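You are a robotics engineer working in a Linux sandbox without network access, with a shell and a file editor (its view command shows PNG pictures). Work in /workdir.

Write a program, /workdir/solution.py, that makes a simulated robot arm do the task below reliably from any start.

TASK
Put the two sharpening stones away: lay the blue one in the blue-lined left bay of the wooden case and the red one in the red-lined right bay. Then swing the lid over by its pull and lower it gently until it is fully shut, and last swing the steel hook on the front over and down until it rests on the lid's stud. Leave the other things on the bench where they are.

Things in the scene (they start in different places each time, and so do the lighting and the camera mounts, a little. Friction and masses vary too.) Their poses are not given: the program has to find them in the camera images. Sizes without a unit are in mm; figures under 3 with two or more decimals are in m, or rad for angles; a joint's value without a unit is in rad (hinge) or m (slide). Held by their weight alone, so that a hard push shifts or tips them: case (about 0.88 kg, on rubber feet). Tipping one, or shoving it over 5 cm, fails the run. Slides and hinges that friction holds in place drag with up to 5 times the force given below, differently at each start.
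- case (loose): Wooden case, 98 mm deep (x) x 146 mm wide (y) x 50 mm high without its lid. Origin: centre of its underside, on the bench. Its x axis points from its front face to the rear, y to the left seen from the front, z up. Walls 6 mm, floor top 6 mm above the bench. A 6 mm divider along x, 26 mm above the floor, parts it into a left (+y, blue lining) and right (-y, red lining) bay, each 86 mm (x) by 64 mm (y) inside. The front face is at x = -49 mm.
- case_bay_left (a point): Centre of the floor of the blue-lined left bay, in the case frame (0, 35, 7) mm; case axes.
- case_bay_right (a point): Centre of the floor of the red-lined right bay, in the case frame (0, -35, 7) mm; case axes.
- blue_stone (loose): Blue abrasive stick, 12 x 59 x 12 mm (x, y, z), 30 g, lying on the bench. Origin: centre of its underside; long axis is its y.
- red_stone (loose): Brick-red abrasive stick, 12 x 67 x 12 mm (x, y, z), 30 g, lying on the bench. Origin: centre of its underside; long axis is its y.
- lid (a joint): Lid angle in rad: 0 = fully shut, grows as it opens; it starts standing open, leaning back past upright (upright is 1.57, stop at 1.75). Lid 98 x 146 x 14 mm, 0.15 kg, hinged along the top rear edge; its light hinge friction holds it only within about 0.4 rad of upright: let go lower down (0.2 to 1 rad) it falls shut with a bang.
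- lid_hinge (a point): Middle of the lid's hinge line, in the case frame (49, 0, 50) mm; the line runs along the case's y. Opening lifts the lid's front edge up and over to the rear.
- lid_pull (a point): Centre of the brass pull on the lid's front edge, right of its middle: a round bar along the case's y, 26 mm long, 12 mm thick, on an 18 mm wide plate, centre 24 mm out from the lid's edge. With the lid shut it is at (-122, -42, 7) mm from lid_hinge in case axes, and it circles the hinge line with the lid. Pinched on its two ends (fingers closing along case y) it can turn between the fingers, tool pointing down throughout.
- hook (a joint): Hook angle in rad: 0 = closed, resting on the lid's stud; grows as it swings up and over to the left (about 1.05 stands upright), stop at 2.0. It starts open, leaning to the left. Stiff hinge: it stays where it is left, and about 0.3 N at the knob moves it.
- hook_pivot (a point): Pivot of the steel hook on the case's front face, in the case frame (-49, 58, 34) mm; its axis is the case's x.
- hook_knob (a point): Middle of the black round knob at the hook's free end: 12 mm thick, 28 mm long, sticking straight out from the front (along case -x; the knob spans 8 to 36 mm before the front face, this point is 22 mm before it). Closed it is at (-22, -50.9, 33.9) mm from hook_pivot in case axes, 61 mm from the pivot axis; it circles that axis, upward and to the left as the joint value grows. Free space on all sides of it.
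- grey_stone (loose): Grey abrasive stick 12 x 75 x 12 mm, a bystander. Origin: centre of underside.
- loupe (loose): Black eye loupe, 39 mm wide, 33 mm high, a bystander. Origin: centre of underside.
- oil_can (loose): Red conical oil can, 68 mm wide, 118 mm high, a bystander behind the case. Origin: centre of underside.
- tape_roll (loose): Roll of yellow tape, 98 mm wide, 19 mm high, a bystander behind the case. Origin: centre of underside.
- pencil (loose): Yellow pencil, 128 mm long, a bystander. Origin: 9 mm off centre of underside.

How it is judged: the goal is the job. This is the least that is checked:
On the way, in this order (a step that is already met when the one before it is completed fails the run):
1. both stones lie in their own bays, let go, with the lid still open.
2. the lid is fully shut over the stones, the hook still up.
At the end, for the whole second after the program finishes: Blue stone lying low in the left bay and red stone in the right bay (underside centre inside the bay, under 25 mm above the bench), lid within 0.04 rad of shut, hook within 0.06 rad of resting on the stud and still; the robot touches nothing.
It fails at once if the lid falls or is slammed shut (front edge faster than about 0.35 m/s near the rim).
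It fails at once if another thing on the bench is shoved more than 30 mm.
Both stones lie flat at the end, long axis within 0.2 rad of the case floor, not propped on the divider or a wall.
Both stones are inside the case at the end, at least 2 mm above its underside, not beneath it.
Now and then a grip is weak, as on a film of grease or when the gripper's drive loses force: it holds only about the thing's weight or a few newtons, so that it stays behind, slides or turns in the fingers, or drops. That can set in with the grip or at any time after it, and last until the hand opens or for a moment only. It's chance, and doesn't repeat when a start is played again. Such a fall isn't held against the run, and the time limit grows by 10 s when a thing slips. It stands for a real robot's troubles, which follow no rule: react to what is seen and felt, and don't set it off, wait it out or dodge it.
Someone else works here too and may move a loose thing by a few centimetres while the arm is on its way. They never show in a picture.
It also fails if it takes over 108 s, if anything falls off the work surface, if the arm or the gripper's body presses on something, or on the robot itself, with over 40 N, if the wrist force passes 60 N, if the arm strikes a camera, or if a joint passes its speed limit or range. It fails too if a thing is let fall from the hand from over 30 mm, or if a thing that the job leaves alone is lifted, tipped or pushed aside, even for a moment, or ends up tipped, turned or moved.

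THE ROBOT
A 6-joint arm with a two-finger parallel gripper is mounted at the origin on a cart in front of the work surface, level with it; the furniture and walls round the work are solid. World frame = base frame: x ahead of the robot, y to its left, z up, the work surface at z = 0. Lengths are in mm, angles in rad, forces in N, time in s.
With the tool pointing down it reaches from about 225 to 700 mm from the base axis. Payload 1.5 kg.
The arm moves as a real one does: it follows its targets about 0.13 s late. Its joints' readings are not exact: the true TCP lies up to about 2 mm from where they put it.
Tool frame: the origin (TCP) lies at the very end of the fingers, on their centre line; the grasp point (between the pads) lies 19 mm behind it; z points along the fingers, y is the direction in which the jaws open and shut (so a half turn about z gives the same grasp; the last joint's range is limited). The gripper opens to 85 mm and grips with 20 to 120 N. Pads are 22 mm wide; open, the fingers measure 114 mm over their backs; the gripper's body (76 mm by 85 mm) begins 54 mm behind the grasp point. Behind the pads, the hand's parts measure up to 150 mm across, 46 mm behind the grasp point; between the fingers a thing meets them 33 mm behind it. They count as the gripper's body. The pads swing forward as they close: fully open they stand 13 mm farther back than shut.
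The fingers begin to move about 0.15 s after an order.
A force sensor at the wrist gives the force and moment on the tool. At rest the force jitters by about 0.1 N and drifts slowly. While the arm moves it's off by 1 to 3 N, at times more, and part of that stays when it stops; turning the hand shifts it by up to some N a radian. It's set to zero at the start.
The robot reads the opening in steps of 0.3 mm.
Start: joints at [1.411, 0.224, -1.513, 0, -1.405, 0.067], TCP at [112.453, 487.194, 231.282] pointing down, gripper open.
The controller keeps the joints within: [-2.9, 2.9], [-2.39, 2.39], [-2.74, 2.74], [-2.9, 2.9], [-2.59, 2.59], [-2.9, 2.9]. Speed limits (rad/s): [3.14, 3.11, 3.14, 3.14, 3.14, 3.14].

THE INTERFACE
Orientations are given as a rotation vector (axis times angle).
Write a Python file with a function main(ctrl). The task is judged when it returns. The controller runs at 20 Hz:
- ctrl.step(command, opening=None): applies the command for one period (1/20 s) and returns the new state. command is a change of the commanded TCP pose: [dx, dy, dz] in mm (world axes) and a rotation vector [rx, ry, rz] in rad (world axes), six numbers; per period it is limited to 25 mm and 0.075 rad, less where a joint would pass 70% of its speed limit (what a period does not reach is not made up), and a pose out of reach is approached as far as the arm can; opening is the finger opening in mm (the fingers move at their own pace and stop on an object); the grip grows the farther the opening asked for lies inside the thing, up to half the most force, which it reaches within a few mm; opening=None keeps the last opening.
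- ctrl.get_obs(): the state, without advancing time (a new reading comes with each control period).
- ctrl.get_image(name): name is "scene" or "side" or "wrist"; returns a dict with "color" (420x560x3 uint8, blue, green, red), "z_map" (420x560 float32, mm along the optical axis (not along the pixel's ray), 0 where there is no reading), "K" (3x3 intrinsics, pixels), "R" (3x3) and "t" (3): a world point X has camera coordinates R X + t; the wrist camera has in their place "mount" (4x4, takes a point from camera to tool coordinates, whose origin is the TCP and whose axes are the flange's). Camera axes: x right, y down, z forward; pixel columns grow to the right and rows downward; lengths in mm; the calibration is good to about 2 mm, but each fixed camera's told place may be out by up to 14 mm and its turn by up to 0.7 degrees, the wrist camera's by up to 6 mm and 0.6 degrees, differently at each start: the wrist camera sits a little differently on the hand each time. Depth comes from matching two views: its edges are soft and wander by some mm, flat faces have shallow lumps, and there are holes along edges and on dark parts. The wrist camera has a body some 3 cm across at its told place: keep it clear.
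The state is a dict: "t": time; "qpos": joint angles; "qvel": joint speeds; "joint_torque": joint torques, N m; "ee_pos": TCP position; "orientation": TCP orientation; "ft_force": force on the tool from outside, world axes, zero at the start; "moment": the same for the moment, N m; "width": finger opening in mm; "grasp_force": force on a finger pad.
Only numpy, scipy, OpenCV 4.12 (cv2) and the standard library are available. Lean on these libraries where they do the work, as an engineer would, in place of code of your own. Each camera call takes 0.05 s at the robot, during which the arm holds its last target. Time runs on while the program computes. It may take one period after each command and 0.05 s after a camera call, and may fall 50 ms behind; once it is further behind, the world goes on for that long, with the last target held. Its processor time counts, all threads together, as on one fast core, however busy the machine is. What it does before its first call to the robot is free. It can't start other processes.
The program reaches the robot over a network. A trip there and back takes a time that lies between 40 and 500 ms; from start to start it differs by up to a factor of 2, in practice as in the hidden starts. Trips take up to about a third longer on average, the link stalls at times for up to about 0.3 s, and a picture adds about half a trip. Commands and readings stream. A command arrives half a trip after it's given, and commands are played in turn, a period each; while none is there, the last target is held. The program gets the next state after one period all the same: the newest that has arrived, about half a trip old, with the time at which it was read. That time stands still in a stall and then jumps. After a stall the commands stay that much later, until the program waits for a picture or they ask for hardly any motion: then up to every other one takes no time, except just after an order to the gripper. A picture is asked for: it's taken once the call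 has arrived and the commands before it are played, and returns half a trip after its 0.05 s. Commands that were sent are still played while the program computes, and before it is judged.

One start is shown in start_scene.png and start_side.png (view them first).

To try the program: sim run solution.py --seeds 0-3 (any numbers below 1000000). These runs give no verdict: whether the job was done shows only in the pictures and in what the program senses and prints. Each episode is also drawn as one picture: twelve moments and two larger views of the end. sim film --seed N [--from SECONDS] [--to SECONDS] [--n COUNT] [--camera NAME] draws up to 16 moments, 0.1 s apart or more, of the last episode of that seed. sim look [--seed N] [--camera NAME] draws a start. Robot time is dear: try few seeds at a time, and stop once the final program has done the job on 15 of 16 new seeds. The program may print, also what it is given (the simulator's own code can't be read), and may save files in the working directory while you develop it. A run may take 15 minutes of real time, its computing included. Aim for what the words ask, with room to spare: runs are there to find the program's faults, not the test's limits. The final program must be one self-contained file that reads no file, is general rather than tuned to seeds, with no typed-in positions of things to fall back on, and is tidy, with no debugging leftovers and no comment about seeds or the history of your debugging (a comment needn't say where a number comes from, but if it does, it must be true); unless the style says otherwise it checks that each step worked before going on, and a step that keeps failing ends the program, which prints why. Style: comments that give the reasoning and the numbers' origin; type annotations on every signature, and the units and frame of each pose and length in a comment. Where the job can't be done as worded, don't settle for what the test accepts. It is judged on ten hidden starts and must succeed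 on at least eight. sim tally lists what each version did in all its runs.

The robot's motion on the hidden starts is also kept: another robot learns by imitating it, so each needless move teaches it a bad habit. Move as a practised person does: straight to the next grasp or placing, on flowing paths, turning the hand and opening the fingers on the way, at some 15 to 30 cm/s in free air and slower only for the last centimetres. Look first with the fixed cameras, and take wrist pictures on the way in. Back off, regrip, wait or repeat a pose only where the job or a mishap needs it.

View /workdir/start_scene.png

View /workdir/start_side.png

```bash
cd /workdir; ls -la; sim --help; sim run --help; sim film --help; sim look --help; sim tally; nproc; python3 -V
```

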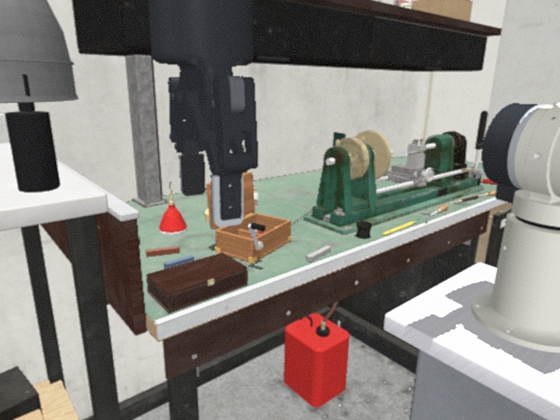

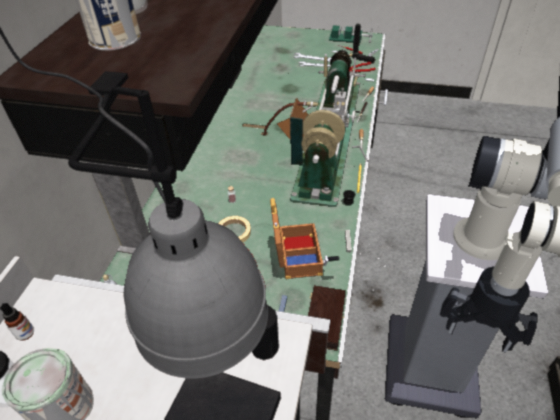

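```text
total 716
drwxr-xr-x  3 agent agent   4096 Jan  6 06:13 .
drwxr-xr-x 23 root  root    4096 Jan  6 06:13 ..
drwxr-xr-x  2 agent agent   4096 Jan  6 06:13 pics
-rw-r--r--  1 agent agent 407770 Jan  1  1970 start_scene.png
-rw-r--r--  1 agent agent 309687 Jan  1  1970 start_side.png
usage: sim [-h] {run,look,film,tally} ...

positional arguments:
  {run,look,film,tally}

options:
  -h, --help            show this help message and exit
usage: sim run [-h] [--seeds SEEDS] [--film] program

positional arguments:
  program

options:
  -h, --help     show this help message and exit
  --seeds SEEDS
  --film
usage: sim film [-h] [--seed SEED] [--from START] [--to STOP] [--n N]
                [--camera CAMERA]

options:
  -h, --help       show this help message and exit
  --seed SEED
  --from START
  --to STOP
  --n N
  --camera CAMERA
usage: sim look [-h] [--seed SEED] [--camera CAMERA]

options:
  -h, --help       show this help message and exit
  --seed SEED
  --camera CAMERA
no runs yet
4
Python 3.13.15
```

```bash
cd /workdir; mkdir -p data; cat > grab.py <<'E'
import numpy as np, pickle, time, os
def main(ctrl):
    o=ctrl.get_obs(); print(o)
    d={'obs':o}
    for n in ('scene','side','wrist'):
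        d[n]=ctrl.get_image(n); print(n,ctrl.get_obs()['t'],{k:v for k,v in d[n].items() if k not in('color','z_map')})
    k=len(os.listdir('data'))
    pickle.dump(d,open('data/g%02d_%d.pkl'%(k,os.getpid()),'wb'))
E
sim run grab.py --seeds 0-0; for s in 1 2 3; do sim look --seed $s; done; ls pics data
```

```text
seed 0: ran (2.28 s)
  peaks (forces smoothed over 0.04 s; joint_speed as a share of its limit): {'wrist_N': 0.02, 'joint_speed': 0.0}
  printed:
    {'t': 0.0, 'qpos': array([ 1.41059479e+00,  2.24357885e-01, -1.51386439e+00,  1.14945077e-04,
           -1.40460082e+00,  6.65863388e-02]), 'qvel': array([ 0.00102739, -0.00059518, -0.00152121, -0.0006167 , -0.00283662,
           -0.00015186]), 'joint_torque': array([ 3.52517566e-02, -1.81466127e+01,  1.70062092e+01, -6.26874571e-01,
           -4.54781854e-03,  1.85403504e-02]), 'ee_pos': array([112.3781791 , 486.93285838, 230.71978058]), 'orientation': array([ 2.45796910e+00,  1.95532916e+00, -1.54863170e-03]), 'ft_force': array([0., 0., 0.]), 'moment': array([-3.19080454e-05, -4.48956392e-04,  2.71578391e-04]), 'grasp_force': 0.0, 'width': 85.312}
    scene 0.2333 {'K': array([[408.21672691,   0.        , 280.79737174],
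           [  0.        , 408.21672691, 206.36209737],
           [  0.        ,   0.        ,   1.        ]]), 'R': array([[-0.67257206, -0.73951062, -0.0277643 ],
           [-0.20370067,  0.22106986, -0.95374743],
           [ 0.7114442 , -0.63580827, -0.29932422]]), 't': array([377.68293585, 155.2542168 , 629.0290001 ])}
    side 0.5667 {'K': array([[473.99383014,   0.        , 286.29998395],
           [  0.        , 473.99383014, 212.36384364],
           [  0.        ,   0.        ,   1.        ]]), 'R': array([[-0.97738902, -0.21140234, -0.00444378],
           [-0.14787797,  0.69841264, -0.70025131],
           [ 0.15113836, -0.6837608 , -0.7138826 ]]), 't': array([ 521.17572542,   79.63449358, 1332.47914558])}
    wrist 0.8833 {'K': array([[358.90091933,   0.        , 285.14751821],
           [  0.        , 358.90091933, 204.01495187],
           [  0.        ,   0.        ,   1.        ]]), 'mount': array([[-1.25456660e-05, -9.50824583e-01, -3.09729902e-01,
             7.88284430e+01],
           [ 9.99999821e-01, -1.97192641e-04,  5.64846811e-04,
            -1.08268804e+01],
           [-5.98146691e-04, -3.09729839e-01,  9.50824415e-01,
            -1.43148594e+02],
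           [ 0.00000000e+00,  0.00000000e+00,  0.00000000e+00,
             1.00000000e+00]])}
1 run
picture: /workdir/pics/look_1.png
picture: /workdir/pics/look_2.png
picture: /workdir/pics/look_3.png
data:
g00_809.pkl

pics:
look_1.png
look_2.png
look_3.png
```

View /workdir/pics/look_1.png

View /workdir/pics/look_2.png

View /workdir/pics/look_3.png

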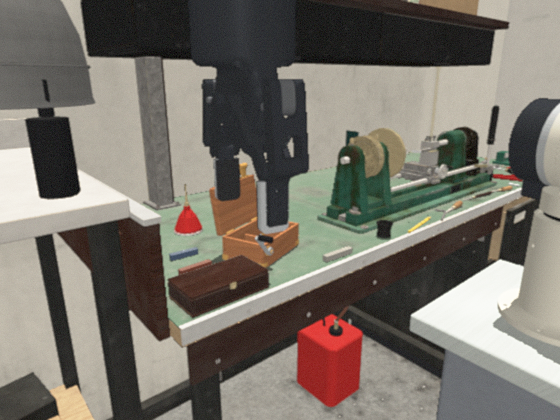

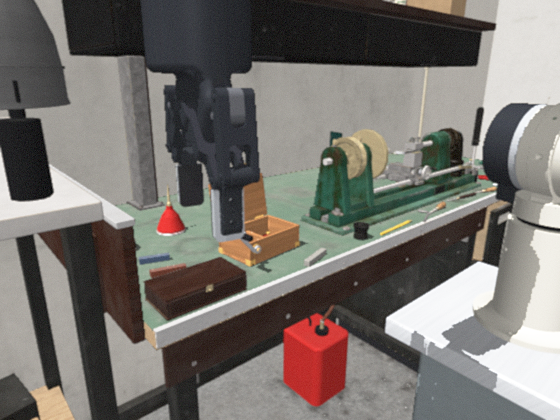

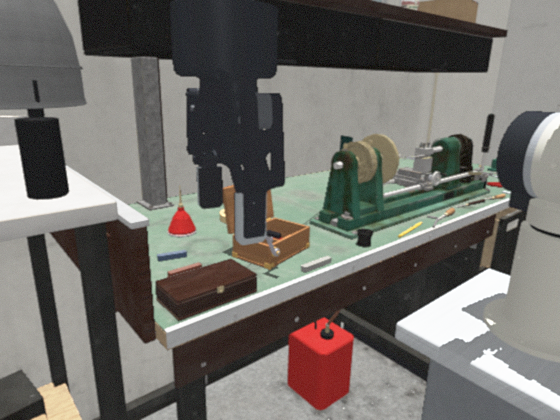

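```bash
cd /workdir; cat > viz.py <<'E'
import numpy as np, pickle, cv2, sys
from scipy.spatial.transform import Rotation as Rot
def cloud(im,obs=None):
    z=im['z_map'];K=im['K'];v,u=np.mgrid[:420,:560]
    P=np.dstack([(u-K[0,2])/K[0,0]*z,(v-K[1,2])/K[1,1]*z,z])
    if 'R' in im: return (P-im['t'])@im['R']
    M=im['mount'];P=P@M[:3,:3].T+M[:3,3]
    return P@Rot.from_rotvec(obs['orientation']).as_matrix().T+obs['ee_pos']
def top(P,C,ok,x0,x1,y0,y1,s,zmax=400,r=1):
    H=int((x1-x0)*s);W=int((y1-y0)*s)
    img=np.zeros((H,W,3),np.uint8);hz=np.zeros((H,W,3),np.uint8)
    m=ok&(P[...,2]<zmax)&(P[...,2]>-30);p=P[m];c=C[m];o=np.argsort(p[:,2]);p=p[o];c=c[o]
    zc=cv2.applyColorMap(np.clip((p[:,2]+30)/(zmax+30)*255,0,255).astype(np.uint8)[:,None],cv2.COLORMAP_TURBO)[:,0]
    for q,k,z in zip(p,c,zc):
        a=(int((y1-q[1])*s),int((x1-q[0])*s))
        cv2.circle(img,a,r,k.tolist(),-1);cv2.circle(hz,a,r,z.tolist(),-1)
    for im in(img,hz):
        for x in range(int(np.ceil(x0/100))*100,x1,100): cv2.line(im,(0,int((x1-x)*s)),(W,int((x1-x)*s)),(255,255,255),1);cv2.putText(im,str(x),(0,int((x1-x)*s)),0,.4,(0,255,255))
        for y in range(int(np.ceil(y0/100))*100,y1,100): cv2.line(im,(int((y1-y)*s),0),(int((y1-y)*s),H),(255,255,255),1);cv2.putText(im,str(y),(int((y1-y)*s),12),0,.4,(0,255,255))
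    return np.hstack([img,hz])
if __name__=='__main__':
    d=pickle.load(open(sys.argv[1],'rb'))
    out=[]
    for n in('scene','side'):
        im=d[n];print(n,-im['R'].T@im['t'])
        out.append(top(cloud(im),im['color'],im['z_map']>0,100,850,-250,650,.9,zmax=int(sys.argv[2])))
    cv2.imwrite('pics/top.png',np.vstack(out));cv2.imwrite('pics/w.png',d['wrist']['color'])
E
python3 viz.py data/g00*.pkl 600
```

View /workdir/pics/top.png

View /workdir/pics/w.png

```text
scene [-161.8746566   644.92035468  346.84302863]
side [ 319.77891428  965.65704077 1009.31382054]
```

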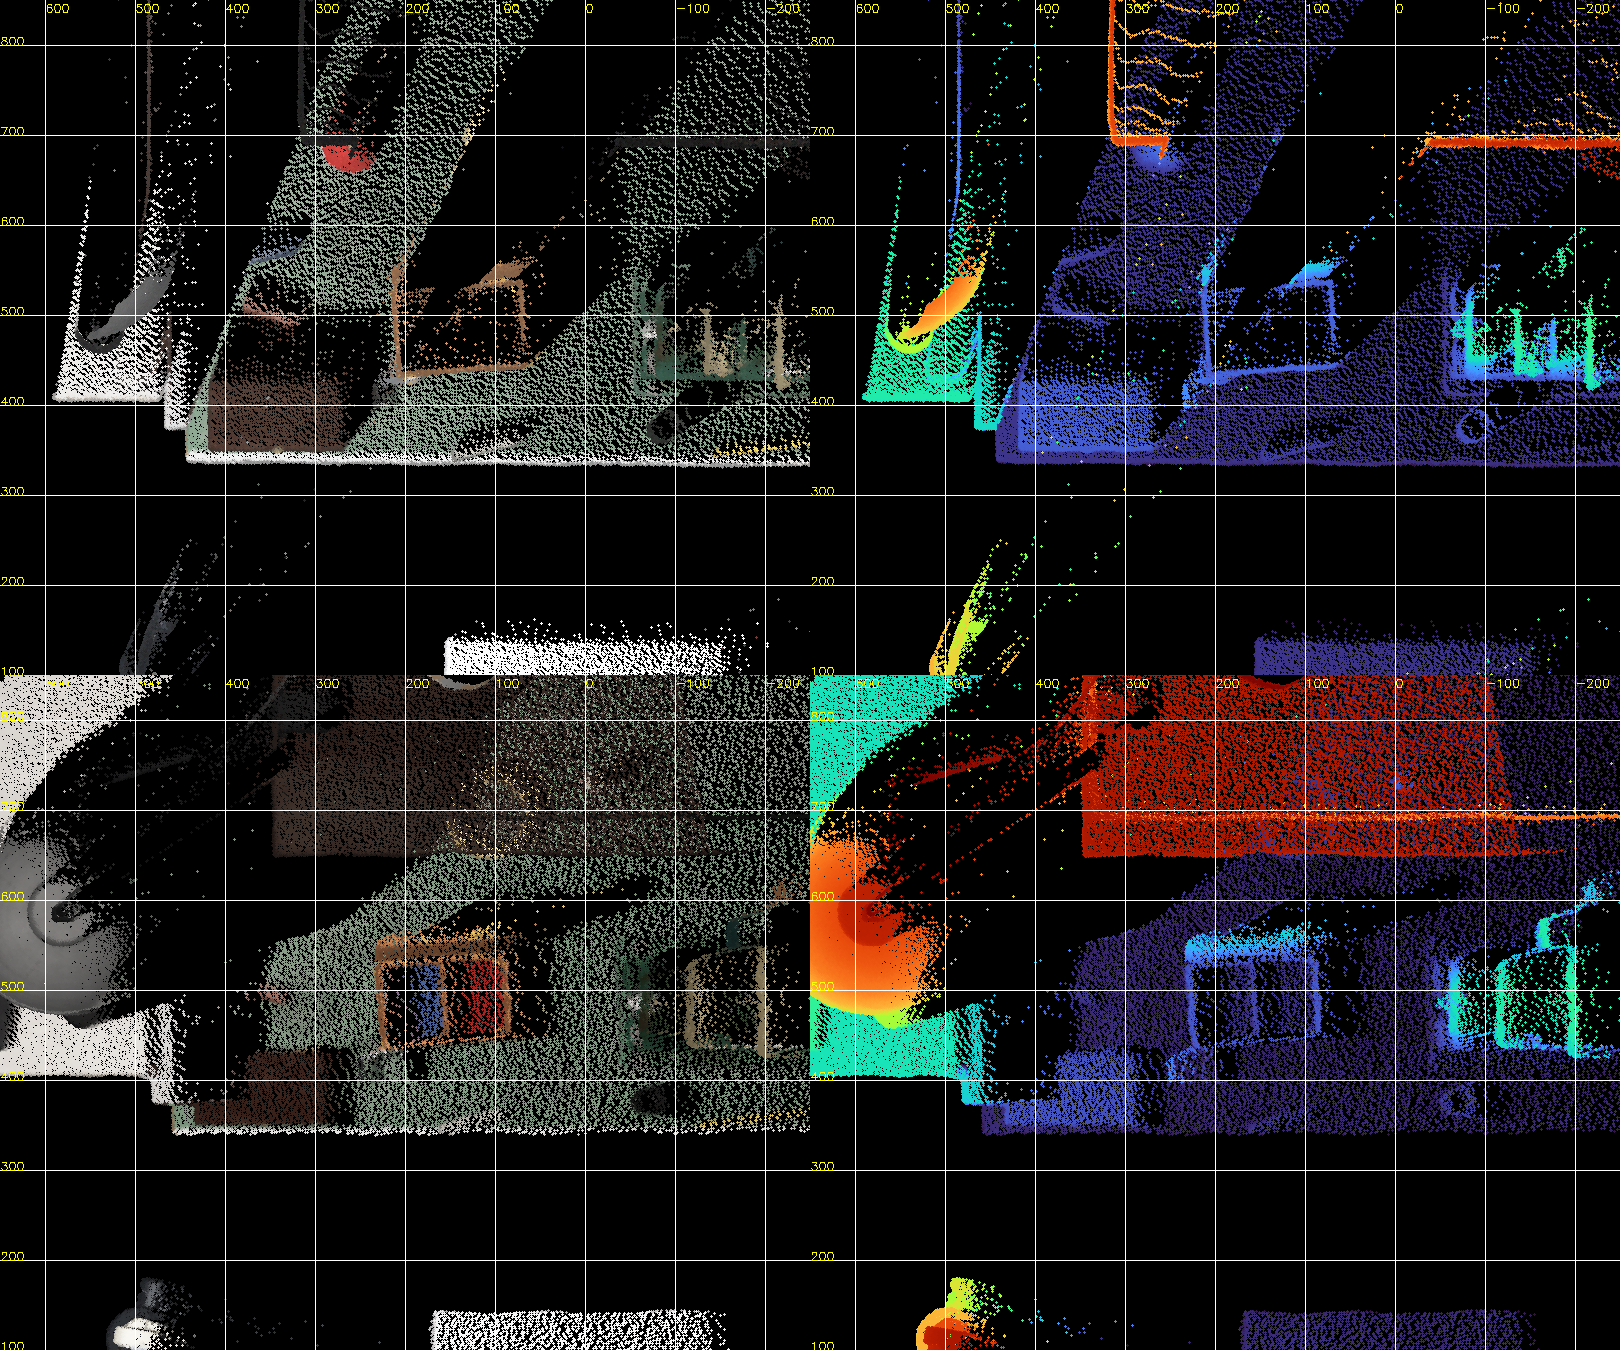

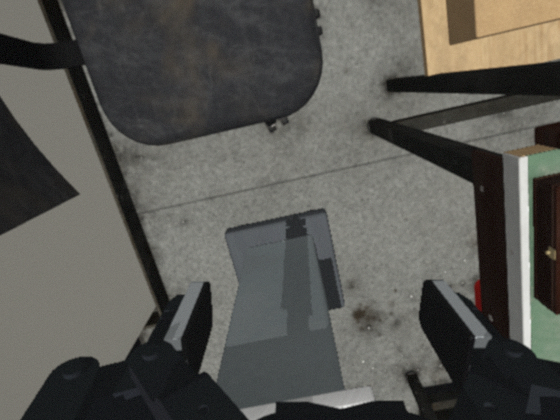

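```bash
cd /workdir; cat > el.py <<'E'
from viz import *
import glob
d=pickle.load(open(glob.glob('data/g00*')[0],'rb'))
img=np.full((800,1700,3),(90,60,60),np.uint8)
for n in('scene','side'):
    im=d[n];P=cloud(im);m=(im['z_map']>0)&(P[...,0]>330)&(P[...,0]<640)
    for q,c in zip(P[m],im['color'][m]): cv2.circle(img,(int(700-q[1]),int(750-q[2])),1,c.tolist(),-1) if -200<q[1]<700 else 0
    m=(im['z_map']>0)&(P[...,1]>-30)&(P[...,1]<560)&(P[...,0]>-50)
    for q,c in zip(P[m],im['color'][m]): cv2.circle(img,(int(950+q[0]*.9),int(750-q[2])),1,c.tolist(),-1)
for z in range(0,800,100): cv2.line(img,(0,750-z),(1700,750-z),(255,255,255));cv2.putText(img,str(z),(0,750-z),0,.4,(0,255,255))
for y in range(-200,800,100): cv2.line(img,(700-y,0),(700-y,800),(255,255,255));cv2.putText(img,str(y),(700-y,790),0,.4,(0,255,255))
for x in range(0,900,100): cv2.line(img,(950+int(x*.9),0),(950+int(x*.9),800),(255,255,255));cv2.putText(img,str(x),(950+int(x*.9),790),0,.4,(0,255,255))
cv2.imwrite('pics/el.png',img)
E
python3 el.py
```

View /workdir/pics/el.png

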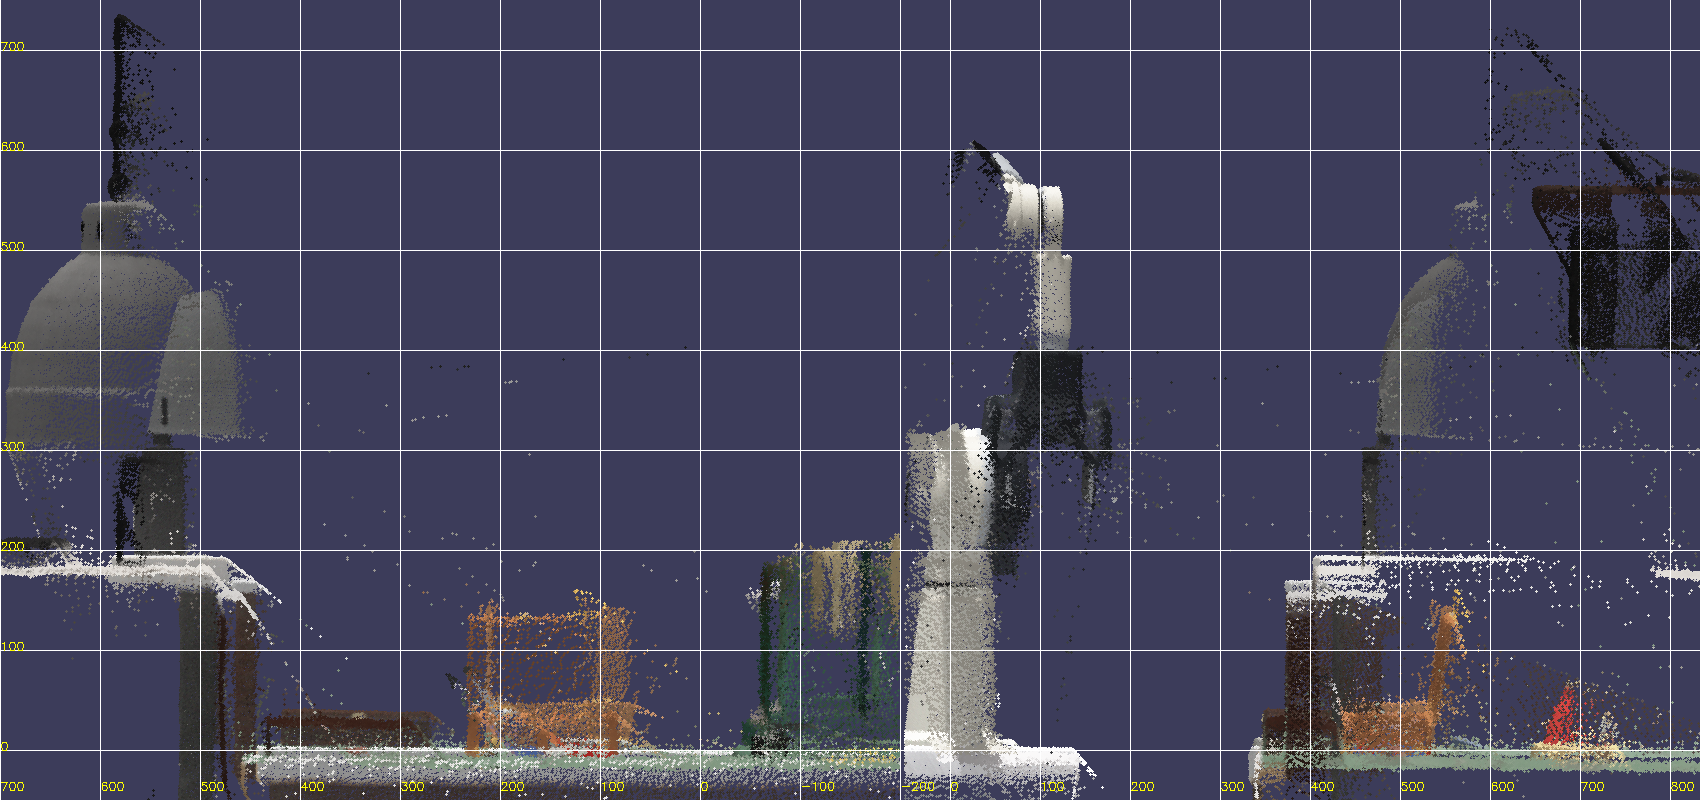

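```bash
cd /workdir; cat > grab.py <<'E'
import numpy as np, pickle, time, os
def main(ctrl):
    o=ctrl.get_obs()
    d={'obs':o};ts=[]
    for n in ('scene','side','wrist'):
        d[n]=ctrl.get_image(n); ts.append(ctrl.get_obs()['t'])
    k=len(os.listdir('data'))
    print(k,np.round(ts,2),d['wrist']['mount'][:3,3].round(1),d['wrist']['mount'][:3,2].round(3),d['wrist']['K'][[0,0,1],[0,2,2]].round(1),o['ee_pos'].round(1))
    pickle.dump(d,open('data/g%02d_%d.pkl'%(k,os.getpid()),'wb'))
E
sim run grab.py --seeds 1-11 | grep -v -e peaks -e printed; cat > m.py <<'E'
from viz import *
import glob
T=[];S=[]
for f in sorted(glob.glob('data/g*')):
    d=pickle.load(open(f,'rb'))
    P=np.vstack([cloud(d[n]) for n in('scene','side')]);C=np.vstack([d[n]['color'] for n in('scene','side')]);ok=np.vstack([d[n]['z_map']>0 for n in('scene','side')])
    t=top(P,C,ok,330,730,10,480,.95,zmax=175);T.append(t[:,:t.shape[1]//2])
    S.append(cv2.resize(d['scene']['color'][160:300,120:330],None,fx=2.1,fy=2.1,interpolation=cv2.INTER_CUBIC))
g=lambda T:np.vstack([np.hstack(T[i:i+4]) for i in range(0,12,4)])
cv2.imwrite('pics/top.png',g(T));cv2.imwrite('pics/w.png',g(S))
E
python3 m.py
```

View /workdir/pics/top.png

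View /workdir/pics/w.png

```text
seed 1: ran (2.38 s)
    3 [0.24 0.6  0.98] [  78.8  -10.8 -143.2] [-0.31   0.001  0.951] [358.9 285.1 204. ] [112.4 486.9 230.7]
seed 2: ran (2.02 s)
    1 [0.24 0.43 0.67] [  78.8  -10.8 -143.2] [-0.31   0.001  0.951] [358.9 285.1 204. ] [112.4 486.9 230.7]
seed 3: ran (2.11 s)
    2 [0.2  0.46 0.73] [  78.8  -10.8 -143.1] [-0.31   0.001  0.951] [358.9 285.1 204. ] [112.4 486.9 230.7]
seed 4: ran (2.25 s)
    4 [0.24 0.52 0.87] [  78.8  -10.8 -143.2] [-0.31   0.001  0.951] [358.9 285.1 204. ] [112.4 486.9 230.7]
seed 5: ran (2.07 s)
    5 [0.12 0.51 0.71] [  78.8  -10.8 -143.2] [-0.31   0.001  0.951] [358.9 285.1 204. ] [112.4 486.9 230.7]
seed 6: ran (2.25 s)
    6 [0.24 0.55 0.86] [  78.8  -10.8 -143.1] [-0.31   0.001  0.951] [358.9 285.1 204. ] [112.4 486.9 230.7]
seed 7: ran (1.91 s)
    7 [0.14 0.36 0.56] [  78.8  -10.8 -143.2] [-0.31   0.001  0.951] [358.9 285.1 204. ] [112.4 486.9 230.7]
seed 8: ran (2.33 s)
    8 [0.26 0.58 0.94] [  78.8  -10.8 -143.2] [-0.31   0.001  0.951] [358.9 285.1 204. ] [112.4 486.9 230.7]
seed 9: ran (2.27 s)
    11 [0.22 0.53 0.88] [  78.8  -10.8 -143.2] [-0.31   0.001  0.951] [358.9 285.1 204. ] [112.4 486.9 230.7]
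seed 10: ran (2.34 s)
    9 [0.26 0.59 0.91] [  78.8  -10.8 -143.2] [-0.31   0.001  0.951] [358.9 285.1 204. ] [112.4 486.9 230.7]
seed 11: ran (2.12 s)
    10 [0.2  0.45 0.72] [  78.8  -10.8 -143.2] [-0.31   0.001  0.951] [358.9 285.1 204. ] [112.4 486.9 230.7]
11 run
```

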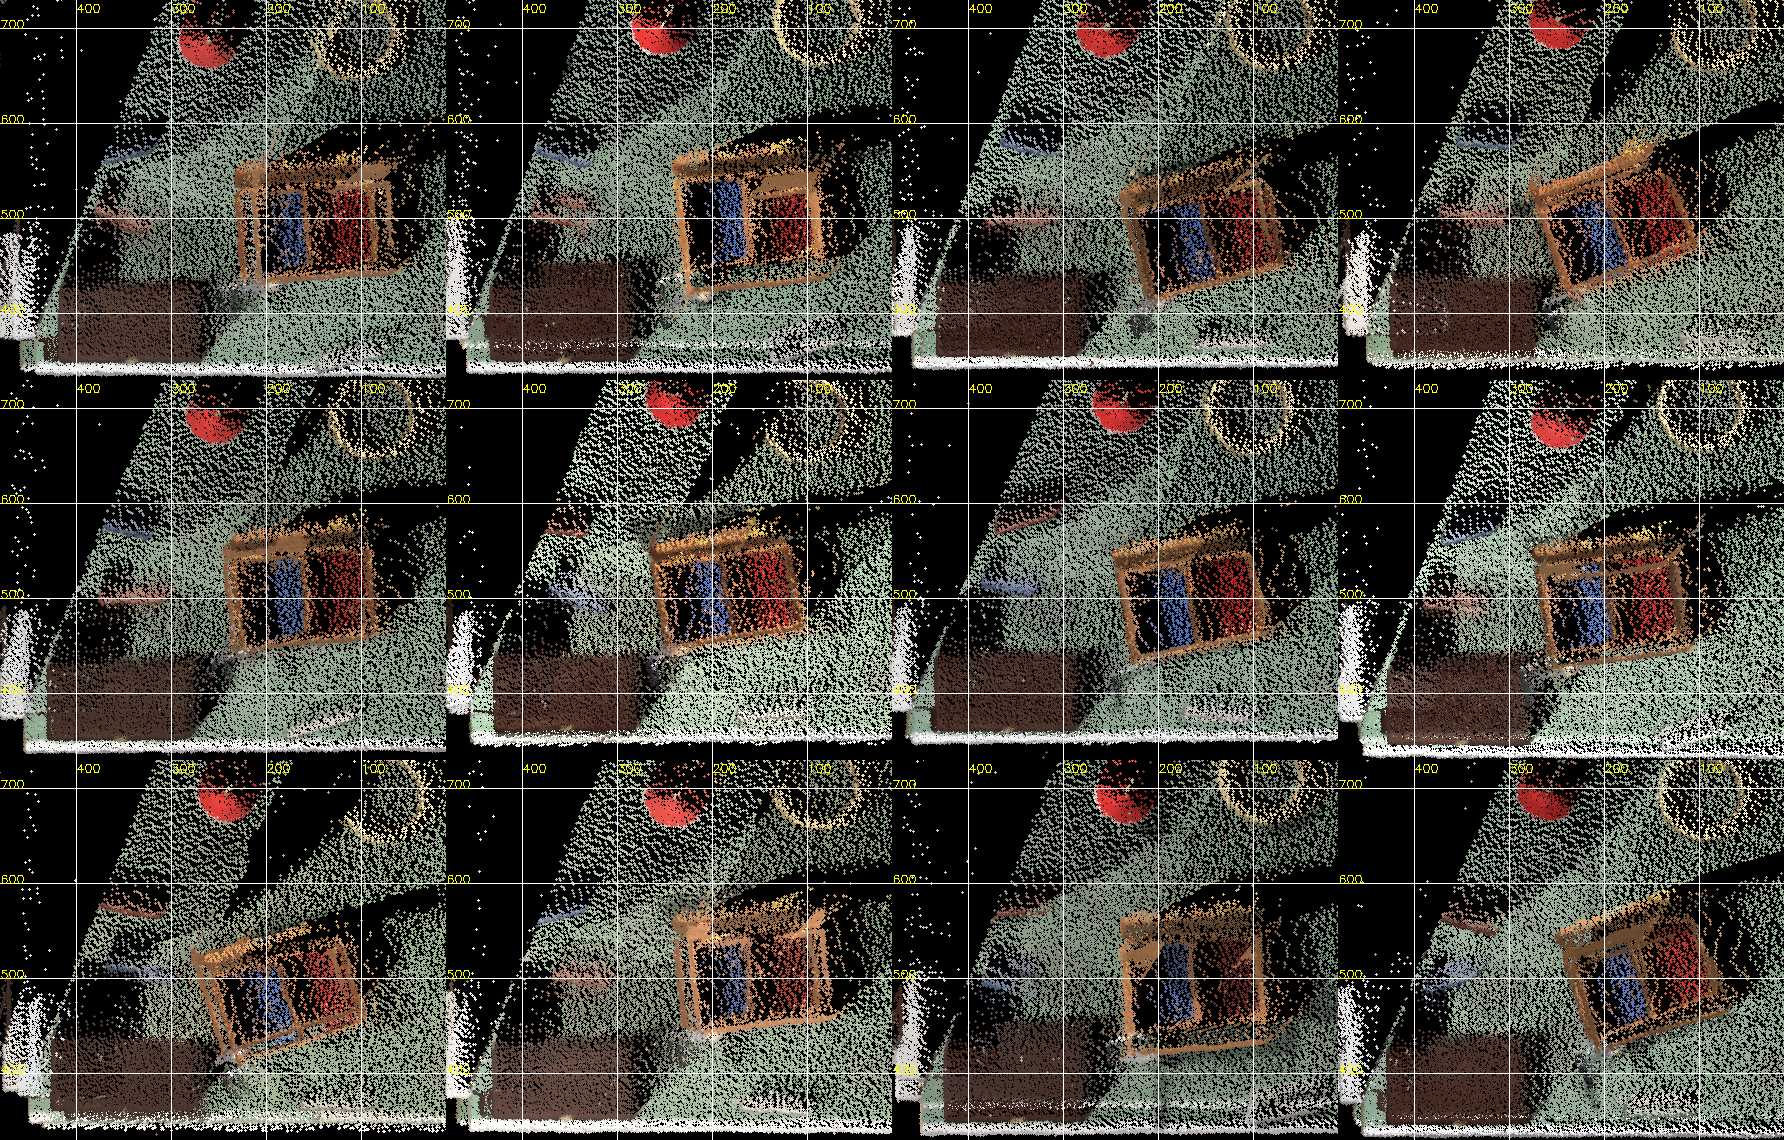

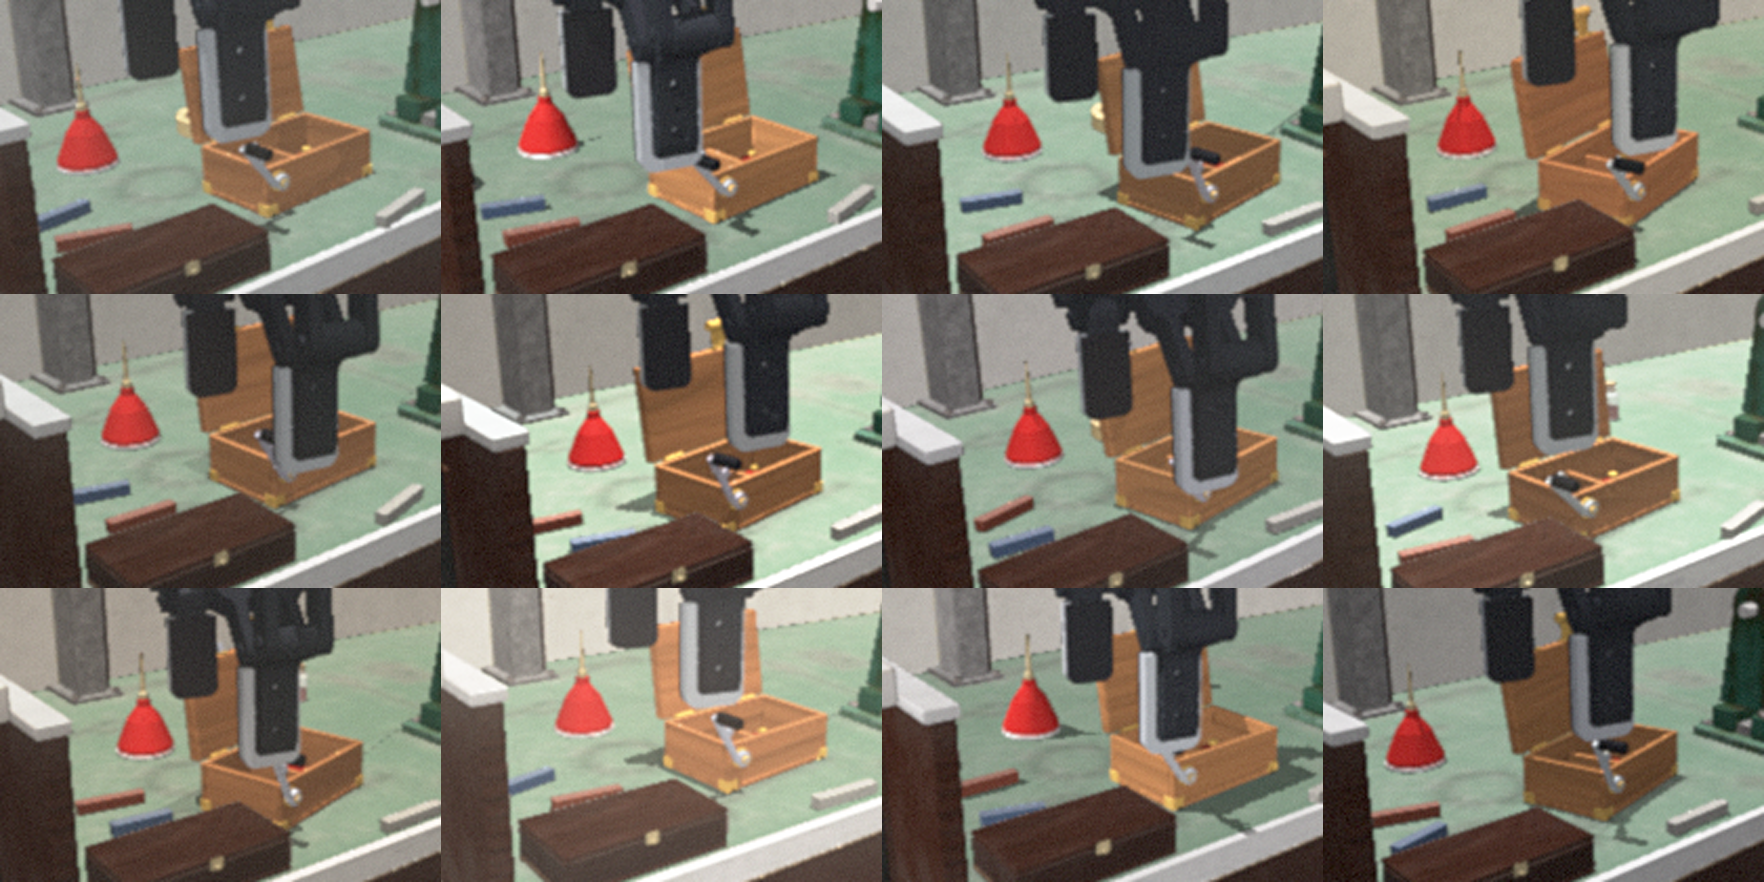

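```bash
cd /workdir; cat > ex.py <<'E'
import numpy as np, pickle, os
from scipy.spatial.transform import Rotation as Rot
from scipy.interpolate import make_interp_spline
def main(ctrl):
    o=ctrl.get_obs(); st={'p':o['ee_pos'].copy(),'yaw':1.344}; log=[]; pics=[]
    def go(p,yaw,T,op=None,via=None):
        p0=st['p'].copy();y0=st['yaw'];p=np.array(p,float);n=int(T*20)
        for i in range(1,n+1):
            s=i/n;s=s**3*(10-15*s+6*s*s)
            q=p0+(p-p0)*s if via is None else (1-s)**2*p0+2*s*(1-s)*np.array(via)+s*s*p
            y=y0+(yaw-y0)*s
            o=ctrl.step(np.r_[q-st['p'],0,0,y-st['yaw']],op);st['p']=q;st['yaw']=y;log.append((o,q,y,op))
    def pic(names=('wrist',),op=None,T=.5):
        go(st['p'],st['yaw'],T,op)
        for n in names:
            im=ctrl.get_image(n);pics.append((n,im,ctrl.get_obs()))
        print(len(pics),pics[-1][2]['qpos'].round(2),pics[-1][2]['width'],(pics[-1][2]['ee_pos']-st['p']).round(2))
    go([530,330,110],1.57,2.6,via=[330,330,230]);pic()
    pic(op=40,T=1);pic(op=12,T=1)
    go([480,230,190],2.6,1.6);pic()
    go([440,160,190],3.1,1.2);pic()
    go([420,160,150],3.1,1.);pic(('wrist','scene'))
    go([420,160,200],1.57,2.,op=45);pic()
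    go([450,160,200],0.1,2.);pic()
    go([400,160,120],0.1,1.5);pic()
    k=len(os.listdir('data'))
    pickle.dump((log,pics),open('data/e%02d.pkl'%k,'wb'))
E
sim run ex.py --seeds 0; cat > m2.py <<'E'
from viz import *
log,pics=pickle.load(open(sys.argv[1],'rb'))
I=[p[1]['color'] for p in pics];D=[cv2.applyColorMap(np.clip((p[1]['z_map']-50)/350*255,0,255).astype(np.uint8),cv2.COLORMAP_TURBO) for p in pics]
def g(I):
    I=I+[I[0]*0]*(-len(I)%3);return np.vstack([np.hstack(I[i:i+3]) for i in range(0,len(I),3)])
cv2.imwrite('pics/w.png',g(I));cv2.imwrite('pics/d.png',g(D))
E
python3 m2.py data/e12.pkl; ls pics
```

View /workdir/pics/w.png

View /workdir/pics/d.png

```text
seed 0: ran (22.41 s, 0.06 s of it while the program computed)
  peaks (forces smoothed over 0.04 s; joint_speed as a share of its limit): {'wrist_N': 0.69, 'joint_speed': 0.44}
  printed:
    1 [ 0.61  0.65 -1.22  0.   -1.27 -0.96] 85.312 [-0.16  0.37  0.58]
    2 [ 0.61  0.65 -1.22  0.   -1.27 -0.96] 39.904 [0.43 0.09 0.54]
    3 [ 0.61  0.65 -1.22  0.   -1.27 -0.96] 12.040000000000001 [0.43 0.09 0.55]
    4 [ 0.51  0.34 -1.47  0.   -1.33 -2.09] 12.040000000000001 [0.23 0.35 0.55]
    5 [ 0.42  0.16 -1.68  0.   -1.3  -2.68] 12.040000000000001 [-0.05  0.32  0.6 ]
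    7 [ 0.44  0.15 -1.8   0.   -1.19 -2.66] 12.040000000000001 [0.08 0.28 0.56]
    8 [ 0.44  0.1  -1.72  0.   -1.31 -1.13] 45.064 [0.06 0.27 0.51]
    9 [ 0.41  0.18 -1.64 -0.   -1.32  0.31] 45.064 [0.13 0.05 0.57]
    10 [ 0.46  0.13 -1.89  0.   -1.12  0.36] 45.064 [0.09 0.31 0.57]
seed 0 drawn, picture: /workdir/pics/film_13_0.png
1 run
d.png
el.png
film_13_0.png
look_1.png
look_2.png
look_3.png
top.png
w.png
```

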